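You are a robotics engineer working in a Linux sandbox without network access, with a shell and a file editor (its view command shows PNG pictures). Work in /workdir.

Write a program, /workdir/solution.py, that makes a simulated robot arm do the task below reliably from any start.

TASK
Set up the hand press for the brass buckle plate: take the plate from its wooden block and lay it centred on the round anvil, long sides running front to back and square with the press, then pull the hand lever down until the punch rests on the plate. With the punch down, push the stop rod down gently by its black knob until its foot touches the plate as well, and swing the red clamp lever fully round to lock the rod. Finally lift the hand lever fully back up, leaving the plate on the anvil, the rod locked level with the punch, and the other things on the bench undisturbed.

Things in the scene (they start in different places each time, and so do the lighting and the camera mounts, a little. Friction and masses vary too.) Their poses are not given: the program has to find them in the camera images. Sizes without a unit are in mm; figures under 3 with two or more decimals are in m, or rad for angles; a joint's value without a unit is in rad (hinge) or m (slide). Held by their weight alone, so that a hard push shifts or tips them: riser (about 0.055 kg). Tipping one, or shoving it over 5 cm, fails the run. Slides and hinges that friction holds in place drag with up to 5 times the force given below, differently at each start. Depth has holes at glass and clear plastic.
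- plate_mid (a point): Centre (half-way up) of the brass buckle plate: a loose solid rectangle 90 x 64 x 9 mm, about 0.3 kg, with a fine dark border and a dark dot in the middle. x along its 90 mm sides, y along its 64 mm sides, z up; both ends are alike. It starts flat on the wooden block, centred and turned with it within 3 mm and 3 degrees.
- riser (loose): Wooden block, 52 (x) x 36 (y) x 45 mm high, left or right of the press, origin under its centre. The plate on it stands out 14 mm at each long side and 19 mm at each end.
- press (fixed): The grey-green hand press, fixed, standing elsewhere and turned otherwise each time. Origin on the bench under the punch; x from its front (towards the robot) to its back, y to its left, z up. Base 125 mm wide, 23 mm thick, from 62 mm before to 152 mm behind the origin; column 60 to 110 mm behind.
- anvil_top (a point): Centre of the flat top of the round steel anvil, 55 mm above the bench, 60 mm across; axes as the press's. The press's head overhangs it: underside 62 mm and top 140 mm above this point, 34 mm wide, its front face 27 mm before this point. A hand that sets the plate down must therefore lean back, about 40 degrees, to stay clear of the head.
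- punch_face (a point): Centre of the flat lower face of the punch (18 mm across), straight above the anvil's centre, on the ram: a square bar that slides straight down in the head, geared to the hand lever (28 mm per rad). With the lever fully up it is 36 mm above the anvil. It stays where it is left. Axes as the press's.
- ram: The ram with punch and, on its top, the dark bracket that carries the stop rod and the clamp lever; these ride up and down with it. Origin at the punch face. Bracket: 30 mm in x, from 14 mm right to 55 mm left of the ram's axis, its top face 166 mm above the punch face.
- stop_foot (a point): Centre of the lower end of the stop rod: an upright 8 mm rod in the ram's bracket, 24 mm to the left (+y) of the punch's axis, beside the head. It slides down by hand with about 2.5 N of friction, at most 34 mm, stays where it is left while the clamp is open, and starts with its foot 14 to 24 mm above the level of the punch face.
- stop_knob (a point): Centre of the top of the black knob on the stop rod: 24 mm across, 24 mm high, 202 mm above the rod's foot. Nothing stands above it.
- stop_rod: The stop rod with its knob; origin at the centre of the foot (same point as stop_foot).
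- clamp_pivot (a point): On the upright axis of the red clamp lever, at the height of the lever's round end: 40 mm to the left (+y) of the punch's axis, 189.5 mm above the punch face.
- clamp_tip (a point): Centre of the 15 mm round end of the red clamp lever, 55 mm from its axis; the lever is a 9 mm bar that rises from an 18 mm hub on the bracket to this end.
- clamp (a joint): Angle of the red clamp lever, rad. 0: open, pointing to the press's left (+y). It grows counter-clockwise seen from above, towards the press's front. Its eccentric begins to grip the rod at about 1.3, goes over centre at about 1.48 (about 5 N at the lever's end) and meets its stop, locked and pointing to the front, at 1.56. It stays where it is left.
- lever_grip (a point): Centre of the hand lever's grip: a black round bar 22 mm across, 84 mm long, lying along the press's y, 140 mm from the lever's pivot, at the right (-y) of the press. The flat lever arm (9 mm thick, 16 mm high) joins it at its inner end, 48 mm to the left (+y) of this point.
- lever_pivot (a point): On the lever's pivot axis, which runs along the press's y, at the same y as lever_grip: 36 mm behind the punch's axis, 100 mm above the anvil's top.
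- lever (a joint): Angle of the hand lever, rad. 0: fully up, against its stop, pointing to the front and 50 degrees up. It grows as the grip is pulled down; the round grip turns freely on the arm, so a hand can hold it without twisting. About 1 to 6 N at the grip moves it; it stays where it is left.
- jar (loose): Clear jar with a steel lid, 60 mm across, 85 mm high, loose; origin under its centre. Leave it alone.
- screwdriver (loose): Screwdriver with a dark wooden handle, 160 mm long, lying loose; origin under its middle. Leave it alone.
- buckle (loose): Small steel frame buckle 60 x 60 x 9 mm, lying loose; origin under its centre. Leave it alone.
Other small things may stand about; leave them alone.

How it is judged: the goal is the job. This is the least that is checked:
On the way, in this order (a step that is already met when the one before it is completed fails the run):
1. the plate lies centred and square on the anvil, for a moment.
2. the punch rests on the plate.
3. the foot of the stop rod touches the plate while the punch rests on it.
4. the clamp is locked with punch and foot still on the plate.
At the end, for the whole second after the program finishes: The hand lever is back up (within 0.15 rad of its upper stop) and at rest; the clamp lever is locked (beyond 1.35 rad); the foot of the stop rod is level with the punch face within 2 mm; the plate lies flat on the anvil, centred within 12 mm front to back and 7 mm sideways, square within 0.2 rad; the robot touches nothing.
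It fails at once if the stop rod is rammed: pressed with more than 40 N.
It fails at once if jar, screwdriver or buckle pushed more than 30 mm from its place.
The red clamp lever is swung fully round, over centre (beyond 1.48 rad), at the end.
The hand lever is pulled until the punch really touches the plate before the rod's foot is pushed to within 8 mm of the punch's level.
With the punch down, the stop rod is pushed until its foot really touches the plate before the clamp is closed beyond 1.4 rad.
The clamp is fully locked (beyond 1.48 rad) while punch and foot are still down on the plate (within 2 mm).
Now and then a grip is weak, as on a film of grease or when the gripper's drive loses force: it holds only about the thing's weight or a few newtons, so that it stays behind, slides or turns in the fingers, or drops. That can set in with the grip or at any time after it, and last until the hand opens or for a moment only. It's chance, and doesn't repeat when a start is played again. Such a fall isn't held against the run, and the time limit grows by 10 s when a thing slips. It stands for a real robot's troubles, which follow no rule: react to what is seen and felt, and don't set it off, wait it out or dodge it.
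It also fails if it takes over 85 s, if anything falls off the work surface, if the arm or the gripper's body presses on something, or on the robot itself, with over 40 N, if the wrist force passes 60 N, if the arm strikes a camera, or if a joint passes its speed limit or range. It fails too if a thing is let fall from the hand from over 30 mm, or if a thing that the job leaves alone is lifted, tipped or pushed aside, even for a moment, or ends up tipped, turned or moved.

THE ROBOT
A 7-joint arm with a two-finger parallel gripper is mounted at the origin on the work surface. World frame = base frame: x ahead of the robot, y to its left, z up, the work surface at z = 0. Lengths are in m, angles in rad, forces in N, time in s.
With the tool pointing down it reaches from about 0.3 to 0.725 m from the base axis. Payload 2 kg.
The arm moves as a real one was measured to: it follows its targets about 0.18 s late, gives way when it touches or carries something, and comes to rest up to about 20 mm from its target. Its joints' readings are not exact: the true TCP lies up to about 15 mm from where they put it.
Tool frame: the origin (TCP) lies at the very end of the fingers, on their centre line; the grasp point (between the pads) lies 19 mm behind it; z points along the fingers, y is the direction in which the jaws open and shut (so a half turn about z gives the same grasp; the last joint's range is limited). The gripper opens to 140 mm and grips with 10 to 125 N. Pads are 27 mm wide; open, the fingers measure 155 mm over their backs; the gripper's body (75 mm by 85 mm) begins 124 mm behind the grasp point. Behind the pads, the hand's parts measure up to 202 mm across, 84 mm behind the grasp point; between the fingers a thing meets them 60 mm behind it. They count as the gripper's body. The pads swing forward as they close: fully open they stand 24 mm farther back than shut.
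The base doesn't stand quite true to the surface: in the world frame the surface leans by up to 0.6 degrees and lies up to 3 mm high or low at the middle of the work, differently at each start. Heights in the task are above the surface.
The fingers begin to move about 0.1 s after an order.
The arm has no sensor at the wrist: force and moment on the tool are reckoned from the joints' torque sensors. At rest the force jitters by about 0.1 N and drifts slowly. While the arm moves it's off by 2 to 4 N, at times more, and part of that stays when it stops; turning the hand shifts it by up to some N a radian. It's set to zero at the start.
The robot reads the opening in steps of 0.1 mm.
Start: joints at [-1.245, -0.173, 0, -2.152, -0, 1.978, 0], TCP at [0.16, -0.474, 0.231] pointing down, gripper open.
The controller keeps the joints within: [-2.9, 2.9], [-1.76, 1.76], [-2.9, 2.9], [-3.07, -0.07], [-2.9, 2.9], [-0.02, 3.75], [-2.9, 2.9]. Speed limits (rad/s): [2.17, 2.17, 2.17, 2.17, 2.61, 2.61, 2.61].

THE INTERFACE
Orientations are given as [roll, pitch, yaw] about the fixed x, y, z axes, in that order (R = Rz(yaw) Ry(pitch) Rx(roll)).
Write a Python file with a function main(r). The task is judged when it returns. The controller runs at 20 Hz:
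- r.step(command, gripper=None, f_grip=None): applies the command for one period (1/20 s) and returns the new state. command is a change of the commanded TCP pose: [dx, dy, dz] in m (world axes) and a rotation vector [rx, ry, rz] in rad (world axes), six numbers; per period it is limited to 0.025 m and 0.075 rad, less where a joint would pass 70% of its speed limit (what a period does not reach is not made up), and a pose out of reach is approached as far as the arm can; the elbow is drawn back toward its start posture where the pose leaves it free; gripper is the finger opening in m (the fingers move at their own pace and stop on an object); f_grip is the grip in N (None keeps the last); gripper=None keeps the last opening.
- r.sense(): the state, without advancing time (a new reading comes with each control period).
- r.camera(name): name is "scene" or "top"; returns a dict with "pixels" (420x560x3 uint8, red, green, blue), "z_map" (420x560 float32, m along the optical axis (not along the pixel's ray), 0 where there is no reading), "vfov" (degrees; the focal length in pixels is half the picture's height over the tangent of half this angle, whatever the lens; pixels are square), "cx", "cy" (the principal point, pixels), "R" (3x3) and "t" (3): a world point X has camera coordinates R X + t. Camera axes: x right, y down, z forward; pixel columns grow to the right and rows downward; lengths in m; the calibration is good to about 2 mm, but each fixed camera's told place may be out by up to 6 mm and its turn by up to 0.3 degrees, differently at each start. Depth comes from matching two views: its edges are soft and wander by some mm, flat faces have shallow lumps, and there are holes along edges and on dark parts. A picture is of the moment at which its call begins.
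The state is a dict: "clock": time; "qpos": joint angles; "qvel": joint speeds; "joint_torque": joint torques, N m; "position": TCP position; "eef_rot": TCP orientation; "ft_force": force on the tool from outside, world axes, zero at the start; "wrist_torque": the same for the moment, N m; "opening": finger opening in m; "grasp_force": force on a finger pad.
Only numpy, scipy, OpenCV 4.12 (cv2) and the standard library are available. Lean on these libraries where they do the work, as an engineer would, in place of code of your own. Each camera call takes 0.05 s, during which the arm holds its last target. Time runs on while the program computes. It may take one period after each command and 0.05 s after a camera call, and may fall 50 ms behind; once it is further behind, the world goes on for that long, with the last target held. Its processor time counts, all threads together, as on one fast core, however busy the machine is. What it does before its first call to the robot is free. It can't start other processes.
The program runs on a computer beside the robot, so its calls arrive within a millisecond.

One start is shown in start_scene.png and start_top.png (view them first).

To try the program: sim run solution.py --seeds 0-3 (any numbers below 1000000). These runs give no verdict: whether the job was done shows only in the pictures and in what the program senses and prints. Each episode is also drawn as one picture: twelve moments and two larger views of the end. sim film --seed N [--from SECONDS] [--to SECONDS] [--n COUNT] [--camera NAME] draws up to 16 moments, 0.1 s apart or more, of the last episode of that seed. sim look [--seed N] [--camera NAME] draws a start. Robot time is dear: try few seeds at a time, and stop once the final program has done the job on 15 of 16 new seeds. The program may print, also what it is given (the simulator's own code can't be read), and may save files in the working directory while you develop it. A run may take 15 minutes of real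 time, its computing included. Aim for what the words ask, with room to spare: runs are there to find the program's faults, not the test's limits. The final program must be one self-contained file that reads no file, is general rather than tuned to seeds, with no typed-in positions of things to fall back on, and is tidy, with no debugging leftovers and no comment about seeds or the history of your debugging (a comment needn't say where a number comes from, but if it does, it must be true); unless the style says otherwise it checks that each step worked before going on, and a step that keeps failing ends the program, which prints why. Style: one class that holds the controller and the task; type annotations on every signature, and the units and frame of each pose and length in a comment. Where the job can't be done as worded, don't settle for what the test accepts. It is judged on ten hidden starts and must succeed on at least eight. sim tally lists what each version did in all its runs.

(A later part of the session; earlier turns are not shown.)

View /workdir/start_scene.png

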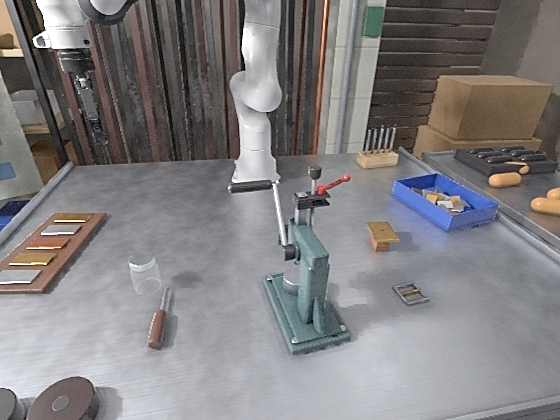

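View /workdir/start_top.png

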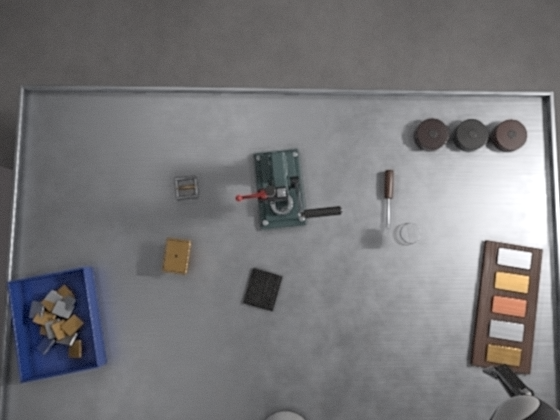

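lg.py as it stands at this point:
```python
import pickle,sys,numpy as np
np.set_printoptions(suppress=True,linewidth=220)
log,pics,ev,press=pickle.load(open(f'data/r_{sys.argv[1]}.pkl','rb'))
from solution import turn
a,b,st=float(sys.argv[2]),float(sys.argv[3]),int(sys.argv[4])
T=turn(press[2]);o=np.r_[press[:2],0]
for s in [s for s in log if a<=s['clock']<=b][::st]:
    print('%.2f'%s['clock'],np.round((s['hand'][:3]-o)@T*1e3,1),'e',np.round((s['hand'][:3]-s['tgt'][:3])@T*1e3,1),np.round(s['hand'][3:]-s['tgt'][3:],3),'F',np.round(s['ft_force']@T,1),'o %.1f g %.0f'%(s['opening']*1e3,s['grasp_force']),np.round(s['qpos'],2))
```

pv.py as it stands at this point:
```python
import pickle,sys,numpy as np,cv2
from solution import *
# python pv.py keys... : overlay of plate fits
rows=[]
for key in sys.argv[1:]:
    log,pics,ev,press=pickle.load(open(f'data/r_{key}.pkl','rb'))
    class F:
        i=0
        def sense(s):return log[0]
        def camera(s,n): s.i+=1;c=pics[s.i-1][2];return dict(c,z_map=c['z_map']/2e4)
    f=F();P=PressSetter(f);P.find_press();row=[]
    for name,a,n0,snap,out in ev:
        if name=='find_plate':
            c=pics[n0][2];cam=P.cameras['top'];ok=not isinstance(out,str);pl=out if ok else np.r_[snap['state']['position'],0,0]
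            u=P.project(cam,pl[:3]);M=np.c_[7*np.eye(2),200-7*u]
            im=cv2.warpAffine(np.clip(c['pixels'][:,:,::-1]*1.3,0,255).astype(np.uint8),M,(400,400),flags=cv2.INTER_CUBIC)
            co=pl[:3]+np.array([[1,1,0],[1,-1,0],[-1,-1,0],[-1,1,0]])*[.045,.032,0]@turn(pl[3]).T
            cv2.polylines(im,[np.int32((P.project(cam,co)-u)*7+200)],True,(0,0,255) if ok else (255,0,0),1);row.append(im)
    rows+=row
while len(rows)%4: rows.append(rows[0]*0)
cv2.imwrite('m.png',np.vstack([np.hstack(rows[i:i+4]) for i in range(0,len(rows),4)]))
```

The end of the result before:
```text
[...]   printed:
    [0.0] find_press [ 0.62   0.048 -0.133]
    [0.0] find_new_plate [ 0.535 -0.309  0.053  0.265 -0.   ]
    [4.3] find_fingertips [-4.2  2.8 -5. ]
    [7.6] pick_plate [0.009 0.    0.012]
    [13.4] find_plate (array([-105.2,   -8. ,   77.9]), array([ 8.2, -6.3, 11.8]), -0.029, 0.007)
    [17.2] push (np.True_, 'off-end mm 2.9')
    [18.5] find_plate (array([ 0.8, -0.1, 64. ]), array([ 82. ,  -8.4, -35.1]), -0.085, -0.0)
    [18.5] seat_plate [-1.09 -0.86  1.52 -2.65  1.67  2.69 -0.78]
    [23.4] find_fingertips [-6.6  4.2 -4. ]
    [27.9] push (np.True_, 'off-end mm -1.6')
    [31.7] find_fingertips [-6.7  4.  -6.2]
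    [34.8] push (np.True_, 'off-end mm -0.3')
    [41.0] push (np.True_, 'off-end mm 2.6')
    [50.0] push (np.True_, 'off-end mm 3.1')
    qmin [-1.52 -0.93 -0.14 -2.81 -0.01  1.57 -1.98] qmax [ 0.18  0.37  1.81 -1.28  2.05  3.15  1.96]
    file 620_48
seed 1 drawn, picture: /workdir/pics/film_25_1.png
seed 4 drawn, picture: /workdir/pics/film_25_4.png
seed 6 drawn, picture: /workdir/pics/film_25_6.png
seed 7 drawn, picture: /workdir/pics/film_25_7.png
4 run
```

```bash
cd /workdir; python3 lg.py 612_-19 20.8 23 2|cut -c1-140; echo; python3 lg.py 612_-19 39.5 43.6 3;echo; python3 lg.py 607_63 22.4 25.4 3;echo; python3 lg.py 635_6 14.6 16.6 2 | cut -c1-110; python3 pv.py 612_-19 620_48 607_63
```

View /workdir/m.png

View /workdir/pics/film_25_4.png

```text
20.81 [-113.1   -7.2    5.6] e [-3.1 -4.   5. ] [-0.006 -0.005] F [-3.2 -1.7 -0.3] o 92.0 g 0 [ 1.33 -0.83 -1.76 -2.69 -2.16  2.67  1.31]
20.91 [-113.6   -6.2    2.5] e [-3.5 -3.   4.5] [-0.004 -0.004] F [-3.7 -2.  -0.6] o 92.0 g 0 [ 1.34 -0.85 -1.77 -2.69 -2.17  2.65  1.31]
21.01 [-113.9   -4.2   -0.4] e [-3.9 -1.   4. ] [-0.002 -0.004] F [-3.8 -2.2 -0.6] o 92.0 g 0 [ 1.35 -0.86 -1.78 -2.69 -2.18  2.64  1.31]
21.11 [-114.3   -2.2   -3.3] e [-4.3  1.   3.7] [ 0.001 -0.005] F [-9.  -4.7  8.1] o 92.0 g 5 [ 1.36 -0.87 -1.78 -2.69 -2.19  2.63  1.31]
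21.21 [-113.8   -1.8   -4.6] e [-3.7  1.4  4.9] [ 0.004 -0.003] F [-17.5  -6.   16.4] o 92.0 g 9 [ 1.36 -0.88 -1.78 -2.69 -2.2   2.62  1.31]
21.31 [-113.8   -1.8   -4.6] e [-3.8  1.4  4.8] [ 0.006 -0.001] F [-15.9  -5.4  14.8] o 92.0 g 8 [ 1.35 -0.88 -1.78 -2.69 -2.2   2.62  1.31]
21.41 [-113.1   -2.9   -3.9] e [-3.   0.3  5.6] [0.007 0.002] F [-9.9 -4.3 10.6] o 84.5 g 5 [ 1.35 -0.88 -1.78 -2.69 -2.21  2.62  1.31]
21.51 [-111.3   -3.1   -2.5] e [-1.3  0.1  6.9] [0.01  0.007] F [-12.3  -5.7  12.7] o 76.5 g 7 [ 1.35 -0.89 -1.78 -2.69 -2.21  2.62  1.31]
21.61 [-109.4   -3.6   -1.3] e [ 0.6 -0.4  8.1] [0.008 0.012] F [-11.5  -5.7  13.5] o 68.4 g 7 [ 1.35 -0.89 -1.78 -2.69 -2.21  2.62  1.31]
21.71 [-107.7   -4.6   -0.3] e [ 2.3 -1.4  9.1] [0.006 0.015] F [-14.2  -5.8  18.7] o 61.5 g 40 [ 1.35 -0.9  -1.78 -2.69 -2.22  2.62  1.31]
21.81 [-107.8   -4.7    0.3] e [ 2.3 -1.5  9.8] [0.005 0.017] F [-16.2  -6.9  18.1] o 60.3 g 60 [ 1.34 -0.9  -1.78 -2.69 -2.22  2.62  1.31]
21.91 [-107.7   -4.6    0.3] e [ 2.4 -1.4  9.2] [0.004 0.017] F [-16.6  -6.8  18.6] o 60.3 g 60 [ 1.34 -0.9  -1.78 -2.69 -2.22  2.62  1.31]
22.01 [-107.7   -4.6    0.3] e [ 2.4 -1.4  4.9] [0.004 0.017] F [-15.7  -6.7  17.3] o 60.3 g 60 [ 1.34 -0.9  -1.78 -2.69 -2.22  2.62  1.31]
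22.11 [-107.8   -4.5    0.4] e [ 2.3 -1.3 -2.5] [0.004 0.016] F [-6.1 -4.3  4.9] o 60.2 g 60 [ 1.34 -0.9  -1.78 -2.69 -2.2   2.62  1.3 ]
22.21 [-107.8   -4.6    0.8] e [  2.2  -1.4 -11.6] [0.001 0.008] F [-2.7 -3.  -2.9] o 60.0 g 61 [ 1.34 -0.9  -1.77 -2.69 -2.17  2.61  1.28]
22.31 [-108.8   -2.4    1.8] e [  1.2   0.8 -10.6] [-0.005 -0.005] F [-4.1 -1.1 -3.6] o 60.0 g 61 [ 1.34 -0.9  -1.76 -2.69 -2.13  2.61  1.25
22.41 [-108.9    1.5    4.8] e [1.2 4.7 1.9] [-0.007 -0.011] F [-3.9 -1.2 -3.4] o 60.0 g 61 [ 1.34 -0.9  -1.75 -2.69 -2.12  2.61  1.25]
22.51 [-110.3    1.4    3.2] e [-0.2  4.6  7.8] [-0.006 -0.014] F [-3.4 -1.8 -0.7] o 60.0 g 62 [ 1.35 -0.9  -1.76 -2.69 -2.13  2.61  1.25]
22.61 [-111.1    0.6    0.4] e [-1.   3.8  9.3] [ 0.008 -0.012] F [-14.4  -3.5  13.1] o 60.0 g 67 [ 1.35 -0.9  -1.77 -2.69 -2.15  2.61  1.25
22.71 [-110.9    0.7    0.2] e [-0.5  2.5  6. ] [ 0.019 -0.007] F [-14.9  -4.2  13.5] o 60.0 g 68 [ 1.35 -0.9  -1.77 -2.69 -2.16  2.61  1.25
22.81 [-110.8    0.9    0.2] e [-0.5  0.8  5.1] [ 0.022 -0.005] F [-13.5  -4.2  12.2] o 60.0 g 67 [ 1.35 -0.9  -1.77 -2.69 -2.16  2.61  1.25
22.91 [-110.8    0.9    0.2] e [-0.9 -4.5  2.6] [ 0.02  -0.005] F [-13.8  -5.2  13.1] o 60.0 g 68 [ 1.35 -0.9  -1.77 -2.69 -2.16  2.61  1.26

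39.51 [-17.9  -2.9  69.4] e [-12.4  -3.    0.8] [-0.007  0.002] F [-4.7 -1.7 -4.5] o 60.0 g 60 [ 1.62 -0.47 -1.83 -2.44 -1.72  2.89  1.31]
39.66 [-11.7   1.4  66. ] e [-8.4  1.4 -2.5] [-0.013 -0.002] F [-5.3 -2.1 -4.1] o 60.0 g 60 [ 1.64 -0.53 -1.83 -2.43 -1.72  2.85  1.28]
39.81 [-8.5  4.6 63.7] e [-5.2  4.6 -4.8] [-0.017 -0.006] F [-4.8 -2.2 -4.7] o 60.0 g 60 [ 1.64 -0.57 -1.83 -2.42 -1.72  2.82  1.27]
39.96 [-8.1  5.1 62. ] e [-4.7  5.1 -6.5] [-0.018 -0.01 ] F [-4.9 -1.9 -4.5] o 60.0 g 60 [ 1.64 -0.58 -1.82 -2.42 -1.72  2.8   1.26]
40.11 [-6.   5.3 63.4] e [-2.7  5.3 -5.1] [-0.011 -0.009] F [-4.6 -1.8 -4.3] o 60.0 g 60 [ 1.64 -0.59 -1.81 -2.42 -1.72  2.78  1.26]
40.26 [-3.4  5.2 65.9] e [-0.   5.2 -2.6] [-0.005 -0.006] F [-4.5 -1.  -4.2] o 60.0 g 60 [ 1.64 -0.6  -1.8  -2.42 -1.72  2.76  1.26]
40.41 [-2.3  3.8 67.5] e [ 1.   3.8 -1. ] [-0.003 -0.004] F [-5.  -1.  -4.6] o 60.0 g 60 [ 1.63 -0.6  -1.79 -2.42 -1.73  2.75  1.25]
40.56 [-1.5  0.9 68.6] e [1.8 0.9 0.1] [-0.002 -0.002] F [-4.9 -0.8 -4.3] o 60.0 g 60 [ 1.62 -0.62 -1.78 -2.42 -1.73  2.74  1.24]
40.71 [-1.  -1.2 69.1] e [ 2.4 -1.2  0.6] [-0.002  0.001] F [-4.6 -0.7 -4.4] o 60.0 g 60 [ 1.62 -0.63 -1.77 -2.42 -1.74  2.74  1.24]
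40.86 [-0.6 -1.4 69.2] e [ 2.7 -1.4  0.7] [-0.002  0.002] F [-4.7 -0.6 -4.8] o 60.0 g 60 [ 1.61 -0.64 -1.77 -2.42 -1.74  2.73  1.24]
41.01 [-0.2 -0.6 69.5] e [ 3.1 -0.6  1. ] [-0.002  0.003] F [-4.6 -0.7 -4.6] o 60.0 g 60 [ 1.61 -0.65 -1.76 -2.42 -1.75  2.72  1.24]
41.16 [-0.2  0.  69.7] e [3.2 0.  1.2] [-0.002  0.003] F [-4.5 -1.2 -4.8] o 60.0 g 60 [ 1.61 -0.66 -1.76 -2.42 -1.75  2.71  1.24]
41.31 [-1.1  0.1 69.3] e [2.2 0.1 0.8] [-0.001  0.002] F [-4.4 -1.3 -4.6] o 60.0 g 60 [ 1.6  -0.67 -1.75 -2.42 -1.75  2.7   1.23]
41.46 [-2.2 -0.  68.7] e [ 1.1 -0.   2.2] [-0.001  0.001] F [-4.3 -1.3 -4.4] o 60.0 g 60 [ 1.6  -0.67 -1.75 -2.42 -1.76  2.7   1.23]
41.61 [-2.9 -0.4 67.5] e [ 0.4 -0.4  4. ] [0.004 0.001] F [-4.6 -1.1 -4.6] o 60.0 g 60 [ 1.6  -0.68 -1.75 -2.42 -1.77  2.69  1.23]
41.76 [-3.4 -0.6 65.9] e [-0.1 -0.6  5.4] [0.01  0.001] F [-4.1 -1.2 -4.6] o 60.0 g 60 [ 1.6  -0.69 -1.75 -2.42 -1.78  2.68  1.23]
41.91 [-3.7 -0.5 64.4] e [-0.4 -0.5  6.9] [0.015 0.002] F [-4.2 -1.  -4.8] o 60.0 g 60 [ 1.6  -0.7  -1.75 -2.43 -1.79  2.67  1.23]
42.06 [-3.9 -0.8 62.5] e [-0.6 -0.8  8. ] [0.016 0.002] F [-4.2 -1.  -4.9] o 60.0 g 60 [ 1.6  -0.72 -1.75 -2.43 -1.8   2.67  1.23]
42.21 [-4.4 -1.9 59.8] e [-1.1 -1.9  8.3] [0.015 0.001] F [-4.7 -0.6 -4.8] o 60.0 g 60 [ 1.6  -0.73 -1.76 -2.43 -1.81  2.66  1.23]
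42.36 [-4.6 -2.2 57.4] e [-1.3 -2.2  8.9] [0.013 0.001] F [-4.8 -1.5 -1.8] o 60.0 g 61 [ 1.6  -0.74 -1.76 -2.43 -1.82  2.65  1.24]
42.51 [-3.9 -0.3 57.2] e [-0.6 -0.3 11.7] [0.007 0.006] F [-4.7 -1.7  0.5] o 60.0 g 61 [ 1.6  -0.75 -1.76 -2.43 -1.84  2.65  1.25]
42.66 [-2.7  1.  57.1] e [ 0.6  1.  12.6] [0.003 0.01 ] F [-3.1 -1.7 -1.1] o 70.0 g 0 [ 1.6  -0.76 -1.76 -2.42 -1.84  2.64  1.26]
42.81 [-3.3  1.8 54.7] e [ 0.1  1.8 10.2] [0.004 0.006] F [-3.3 -1.4 -1.4] o 92.0 g 0 [ 1.61 -0.77 -1.76 -2.42 -1.85  2.63  1.26]
42.96 [-3.4  2.8 53.9] e [0.7 2.8 8.8] [0.003 0.005] F [-3.  -1.4 -0.9] o 92.0 g 0 [ 1.61 -0.78 -1.76 -2.42 -1.85  2.63  1.26]
43.11 [-3.4  2.5 53.3] e [10.6  2.5  1.1] [0.006 0.004] F [-2.4 -1.9 -0.8] o 92.0 g 0 [ 1.61 -0.78 -1.76 -2.42 -1.85  2.62  1.26]
43.26 [-6.2  3.8 54.7] e [ 25.8   3.8 -10.3] [0.008 0.005] F [-1.8 -0.9 -2. ] o 92.0 g 0 [ 1.58 -0.78 -1.74 -2.44 -1.85  2.62  1.26]
43.41 [-17.7   6.9  66.4] e [ 35.9   6.9 -14. ] [0.006 0.015] F [-1.4 -1.4 -1.1] o 92.0 g 0 [ 1.49 -0.78 -1.66 -2.5  -1.84  2.62  1.26]
43.56 [-37.6   5.1  83.9] e [ 36.7   5.1 -11.4] [-0.015  0.022] F [-2.6 -1.2 -1.1] o 92.0 g 0 [ 1.35 -0.76 -1.54 -2.58 -1.79  2.62  1.26]

22.40 [-1.6 -0.9 70.4] e [-0.  -0.9  0.6] [-0.001 -0.002] F [-0.1  5.3 -0.9] o 60.0 g 60 [-0.1   0.14  0.34 -2.42  1.43  3.21 -1.41]
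22.55 [-1.8 -0.1 70.1] e [-0.2 -0.1  3.2] [-0.014 -0.001] F [-0.1  5.3 -0.6] o 60.0 g 60 [-0.09  0.15  0.34 -2.41  1.48  3.21 -1.44]
22.70 [-2.5  1.2 68.2] e [-0.9  1.2  4.3] [-0.015  0.001] F [-0.2  5.7 -0.6] o 60.0 g 60 [-0.09  0.15  0.34 -2.39  1.55  3.21 -1.51]
22.85 [-2.2  0.5 65.4] e [-0.6  0.5  4.6] [-0.008  0.002] F [ 0.4  5.4 -0.6] o 60.0 g 60 [-0.07  0.17  0.31 -2.38  1.6   3.21 -1.58]
23.00 [-1.6 -1.1 62.2] e [-0.  -1.1  4.3] [-0.005  0.002] F [ 0.1  6.  -0. ] o 60.0 g 60 [-0.04  0.18  0.28 -2.36  1.65  3.21 -1.63]
23.15 [-0.8 -2.  59.8] e [ 0.8 -2.   4.9] [-0.003  0.002] F [0.  6.4 1.4] o 60.0 g 60 [ 0.    0.18  0.25 -2.35  1.7   3.21 -1.68]
23.30 [ 0.5 -2.5 59.6] e [ 2.1 -2.5  7.7] [-0.     0.006] F [0.1 6.7 2.5] o 60.0 g 60 [ 0.04  0.19  0.2  -2.34  1.74  3.21 -1.71]
23.45 [ 1.1 -2.9 59.3] e [ 2.7 -2.9 10.4] [0.002 0.007] F [0.2 7.  3.6] o 60.0 g 60 [ 0.08  0.19  0.17 -2.33  1.76  3.21 -1.73]
23.60 [ 1.2 -3.  59.2] e [ 2.8 -3.  11.3] [0.002 0.007] F [-0.3  6.6  5.1] o 60.0 g 61 [ 0.11  0.19  0.14 -2.33  1.76  3.21 -1.73]
23.75 [ 1.8 -3.  59.2] e [ 3.4 -3.  11.3] [0.004 0.008] F [-0.2  6.7  4.8] o 60.0 g 61 [ 0.13  0.19  0.11 -2.33  1.76  3.2  -1.73]
23.90 [ 3.3 -3.5 59.3] e [ 4.9 -3.5 11.4] [0.011 0.009] F [0.3 6.  2.8] o 60.0 g 60 [ 0.15  0.19  0.09 -2.33  1.74  3.19 -1.71]
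24.05 [ 4.6 -4.2 59.3] e [ 6.2 -4.2 11.4] [0.011 0.008] F [-0.2  6.1  3.9] o 60.0 g 61 [ 0.16  0.19  0.08 -2.34  1.71  3.19 -1.68]
24.20 [ 5.  -4.1 59.2] e [ 6.6 -4.1 11.4] [0.008 0.006] F [-0.2  6.   5.6] o 60.0 g 61 [ 0.17  0.19  0.07 -2.34  1.69  3.19 -1.66]
24.35 [ 5.1 -4.  59.2] e [ 6.7 -4.  11.4] [0.006 0.005] F [1.1 5.5 5.1] o 60.0 g 61 [ 0.18  0.19  0.06 -2.34  1.68  3.19 -1.65]
24.50 [ 4.8 -3.8 59.2] e [ 6.4 -3.8 11.4] [0.004 0.004] F [1.5 5.7 4.5] o 60.0 g 61 [ 0.19  0.19  0.05 -2.34  1.68  3.18 -1.64]
24.65 [ 2.8 -2.3 58.3] e [ 4.4 -2.3 10.5] [0.001 0.002] F [1.2 6.1 2. ] o 82.4 g 0 [ 0.2   0.19  0.04 -2.35  1.67  3.17 -1.63]
24.80 [-2.6  0.3 53. ] e [-1.   0.3  5.2] [-0.001 -0.008] F [0.5 6.2 1.9] o 92.0 g 0 [ 0.2   0.19  0.04 -2.36  1.67  3.17 -1.63]
24.95 [-4.3  1.1 51.4] e [0.3 1.1 1.6] [-0.001 -0.011] F [1.1 5.9 2.3] o 92.0 g 0 [ 0.21  0.19  0.03 -2.36  1.67  3.17 -1.63]
25.10 [-6.   0.3 51.1] e [12.1  0.3 -7.7] [-0.008 -0.013] F [2.1 5.9 1.6] o 92.0 g 0 [ 0.22  0.18  0.02 -2.37  1.68  3.17 -1.63]
25.25 [-14.5  -1.6  53.9] e [ 23.8  -1.6 -18.4] [-0.015 -0.014] F [1.5 6.8 1.7] o 92.0 g 0 [ 0.22  0.14  0.02 -2.41  1.67  3.17 -1.63]
25.40 [-28.9  -4.1  65.1] e [ 31.7  -4.1 -22. ] [-0.006 -0.01 ] F [0.6 5.5 1.3] o 92.0 g 0 [ 0.22  0.07  0.01 -2.48  1.6   3.17 -1.57]

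14.62 [-73.6  -4.1  67.2] e [-19.4  -1.5   0.4] [-0.004  0.002] F [ 3.   0.9 -2.6] o 60.4 g 63 [-1.42 -0.7   1
14.72 [-64.6  -3.3  67.7] e [-19.1  -1.2   0.5] [-0.004  0.002] F [ 3.1  0.9 -3.3] o 60.4 g 63 [-1.45 -0.71  1
14.82 [-55.7  -2.7  67.9] e [-18.4  -1.2   0.5] [-0.004  0.003] F [ 3.2  0.2 -3. ] o 60.4 g 63 [-1.48 -0.73  1
14.92 [-47.   -2.4  68.1] e [-17.2  -1.3   0.5] [-0.003  0.003] F [ 2.9  0.  -0.2] o 70.4 g 0 [-1.51 -0.74  1.
15.02 [-36.8  -3.   71. ] e [-13.4  -2.3   3.2] [-0.003  0.01 ] F [ 3.2 -1.1  0.3] o 74.9 g 0 [-1.54 -0.75  1.
15.12 [-26.2  -2.6  75.5] e [-8.2 -2.2  7.5] [-0.003  0.018] F [ 3.6 -1.1  0.6] o 74.9 g 0 [-1.56 -0.77  1.77 
15.22 [-18.5  -1.2  76.9] e [-4.2 -1.   8.8] [-0.002  0.02 ] F [ 3.3 -0.5  0.1] o 65.1 g 0 [-1.58 -0.78  1.78 
15.32 [-13.2   0.   75.7] e [-1.   0.1  7.5] [-0.     0.017] F [ 3.8 -0.3 -0.2] o 40.2 g 0 [-1.6  -0.79  1.79 
15.42 [-10.5  -2.5  74. ] e [ 1.9 -2.5  5.8] [0.001 0.012] F [-11.   -0.1  11.9] o 32.2 g 61 [-1.61 -0.79  1.7
15.52 [-10.7  -2.7  74.1] e [ 1.7 -2.7  5.9] [0.001 0.011] F [-11.4   0.   12.5] o 32.2 g 61 [-1.61 -0.79  1.7
15.62 [-10.8  -2.7  74.1] e [ 5.1 -2.7  5.7] [0.001 0.011] F [-10.9  -0.4  12.5] o 32.2 g 61 [-1.61 -0.79  1.7
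15.72 [-10.8  -2.6  74.1] e [11.3 -2.6  5.3] [0.003 0.011] F [-7.1 -1.3 10.7] o 32.2 g 61 [-1.61 -0.79  1.79 -
15.82 [-10.9  -2.6  74. ] e [19.7 -2.6  4.7] [0.005 0.011] F [ 0.6 -2.   7.3] o 32.2 g 60 [-1.6  -0.79  1.79 -
15.92 [-11.   -2.5  73.9] e [29.8 -2.5  4.1] [0.006 0.011] F [11.5 -2.6  1.9] o 32.2 g 59 [-1.6  -0.79  1.79 -
16.02 [-11.1  -2.5  73.9] e [41.1 -2.5  3.4] [0.008 0.012] F [23.8 -3.6 -5.3] o 32.0 g 59 [-1.6  -0.8   1.79 -
16.12 [-11.1  -2.6  74. ] e [29.7 -2.6  4.2] [0.005 0.014] F [19.9 -2.3 -1.3] o 32.0 g 60 [-1.6  -0.8   1.79 -
16.22 [-10.9  -2.8  74. ] e [19.6 -2.8  4.7] [0.004 0.015] F [ 7.1 -1.7  5.3] o 32.0 g 62 [-1.6  -0.81  1.79 -
16.32 [-10.9  -2.8  74. ] e [11.2 -2.8  5.2] [0.003 0.015] F [ 1.  -2.7  8.7] o 32.0 g 62 [-1.6  -0.81  1.79 -
16.42 [-10.8  -2.7  73.9] e [ 5.  -2.7  5.5] [0.001 0.015] F [-8.1 -2.2 14.5] o 32.0 g 63 [-1.6  -0.81  1.79 -
16.52 [-10.8  -2.7  73.9] e [ 1.6 -2.7  5.7] [-0.     0.014] F [-12.8  -2.1  17.1] o 32.0 g 64 [-1.6  -0.81  1
```

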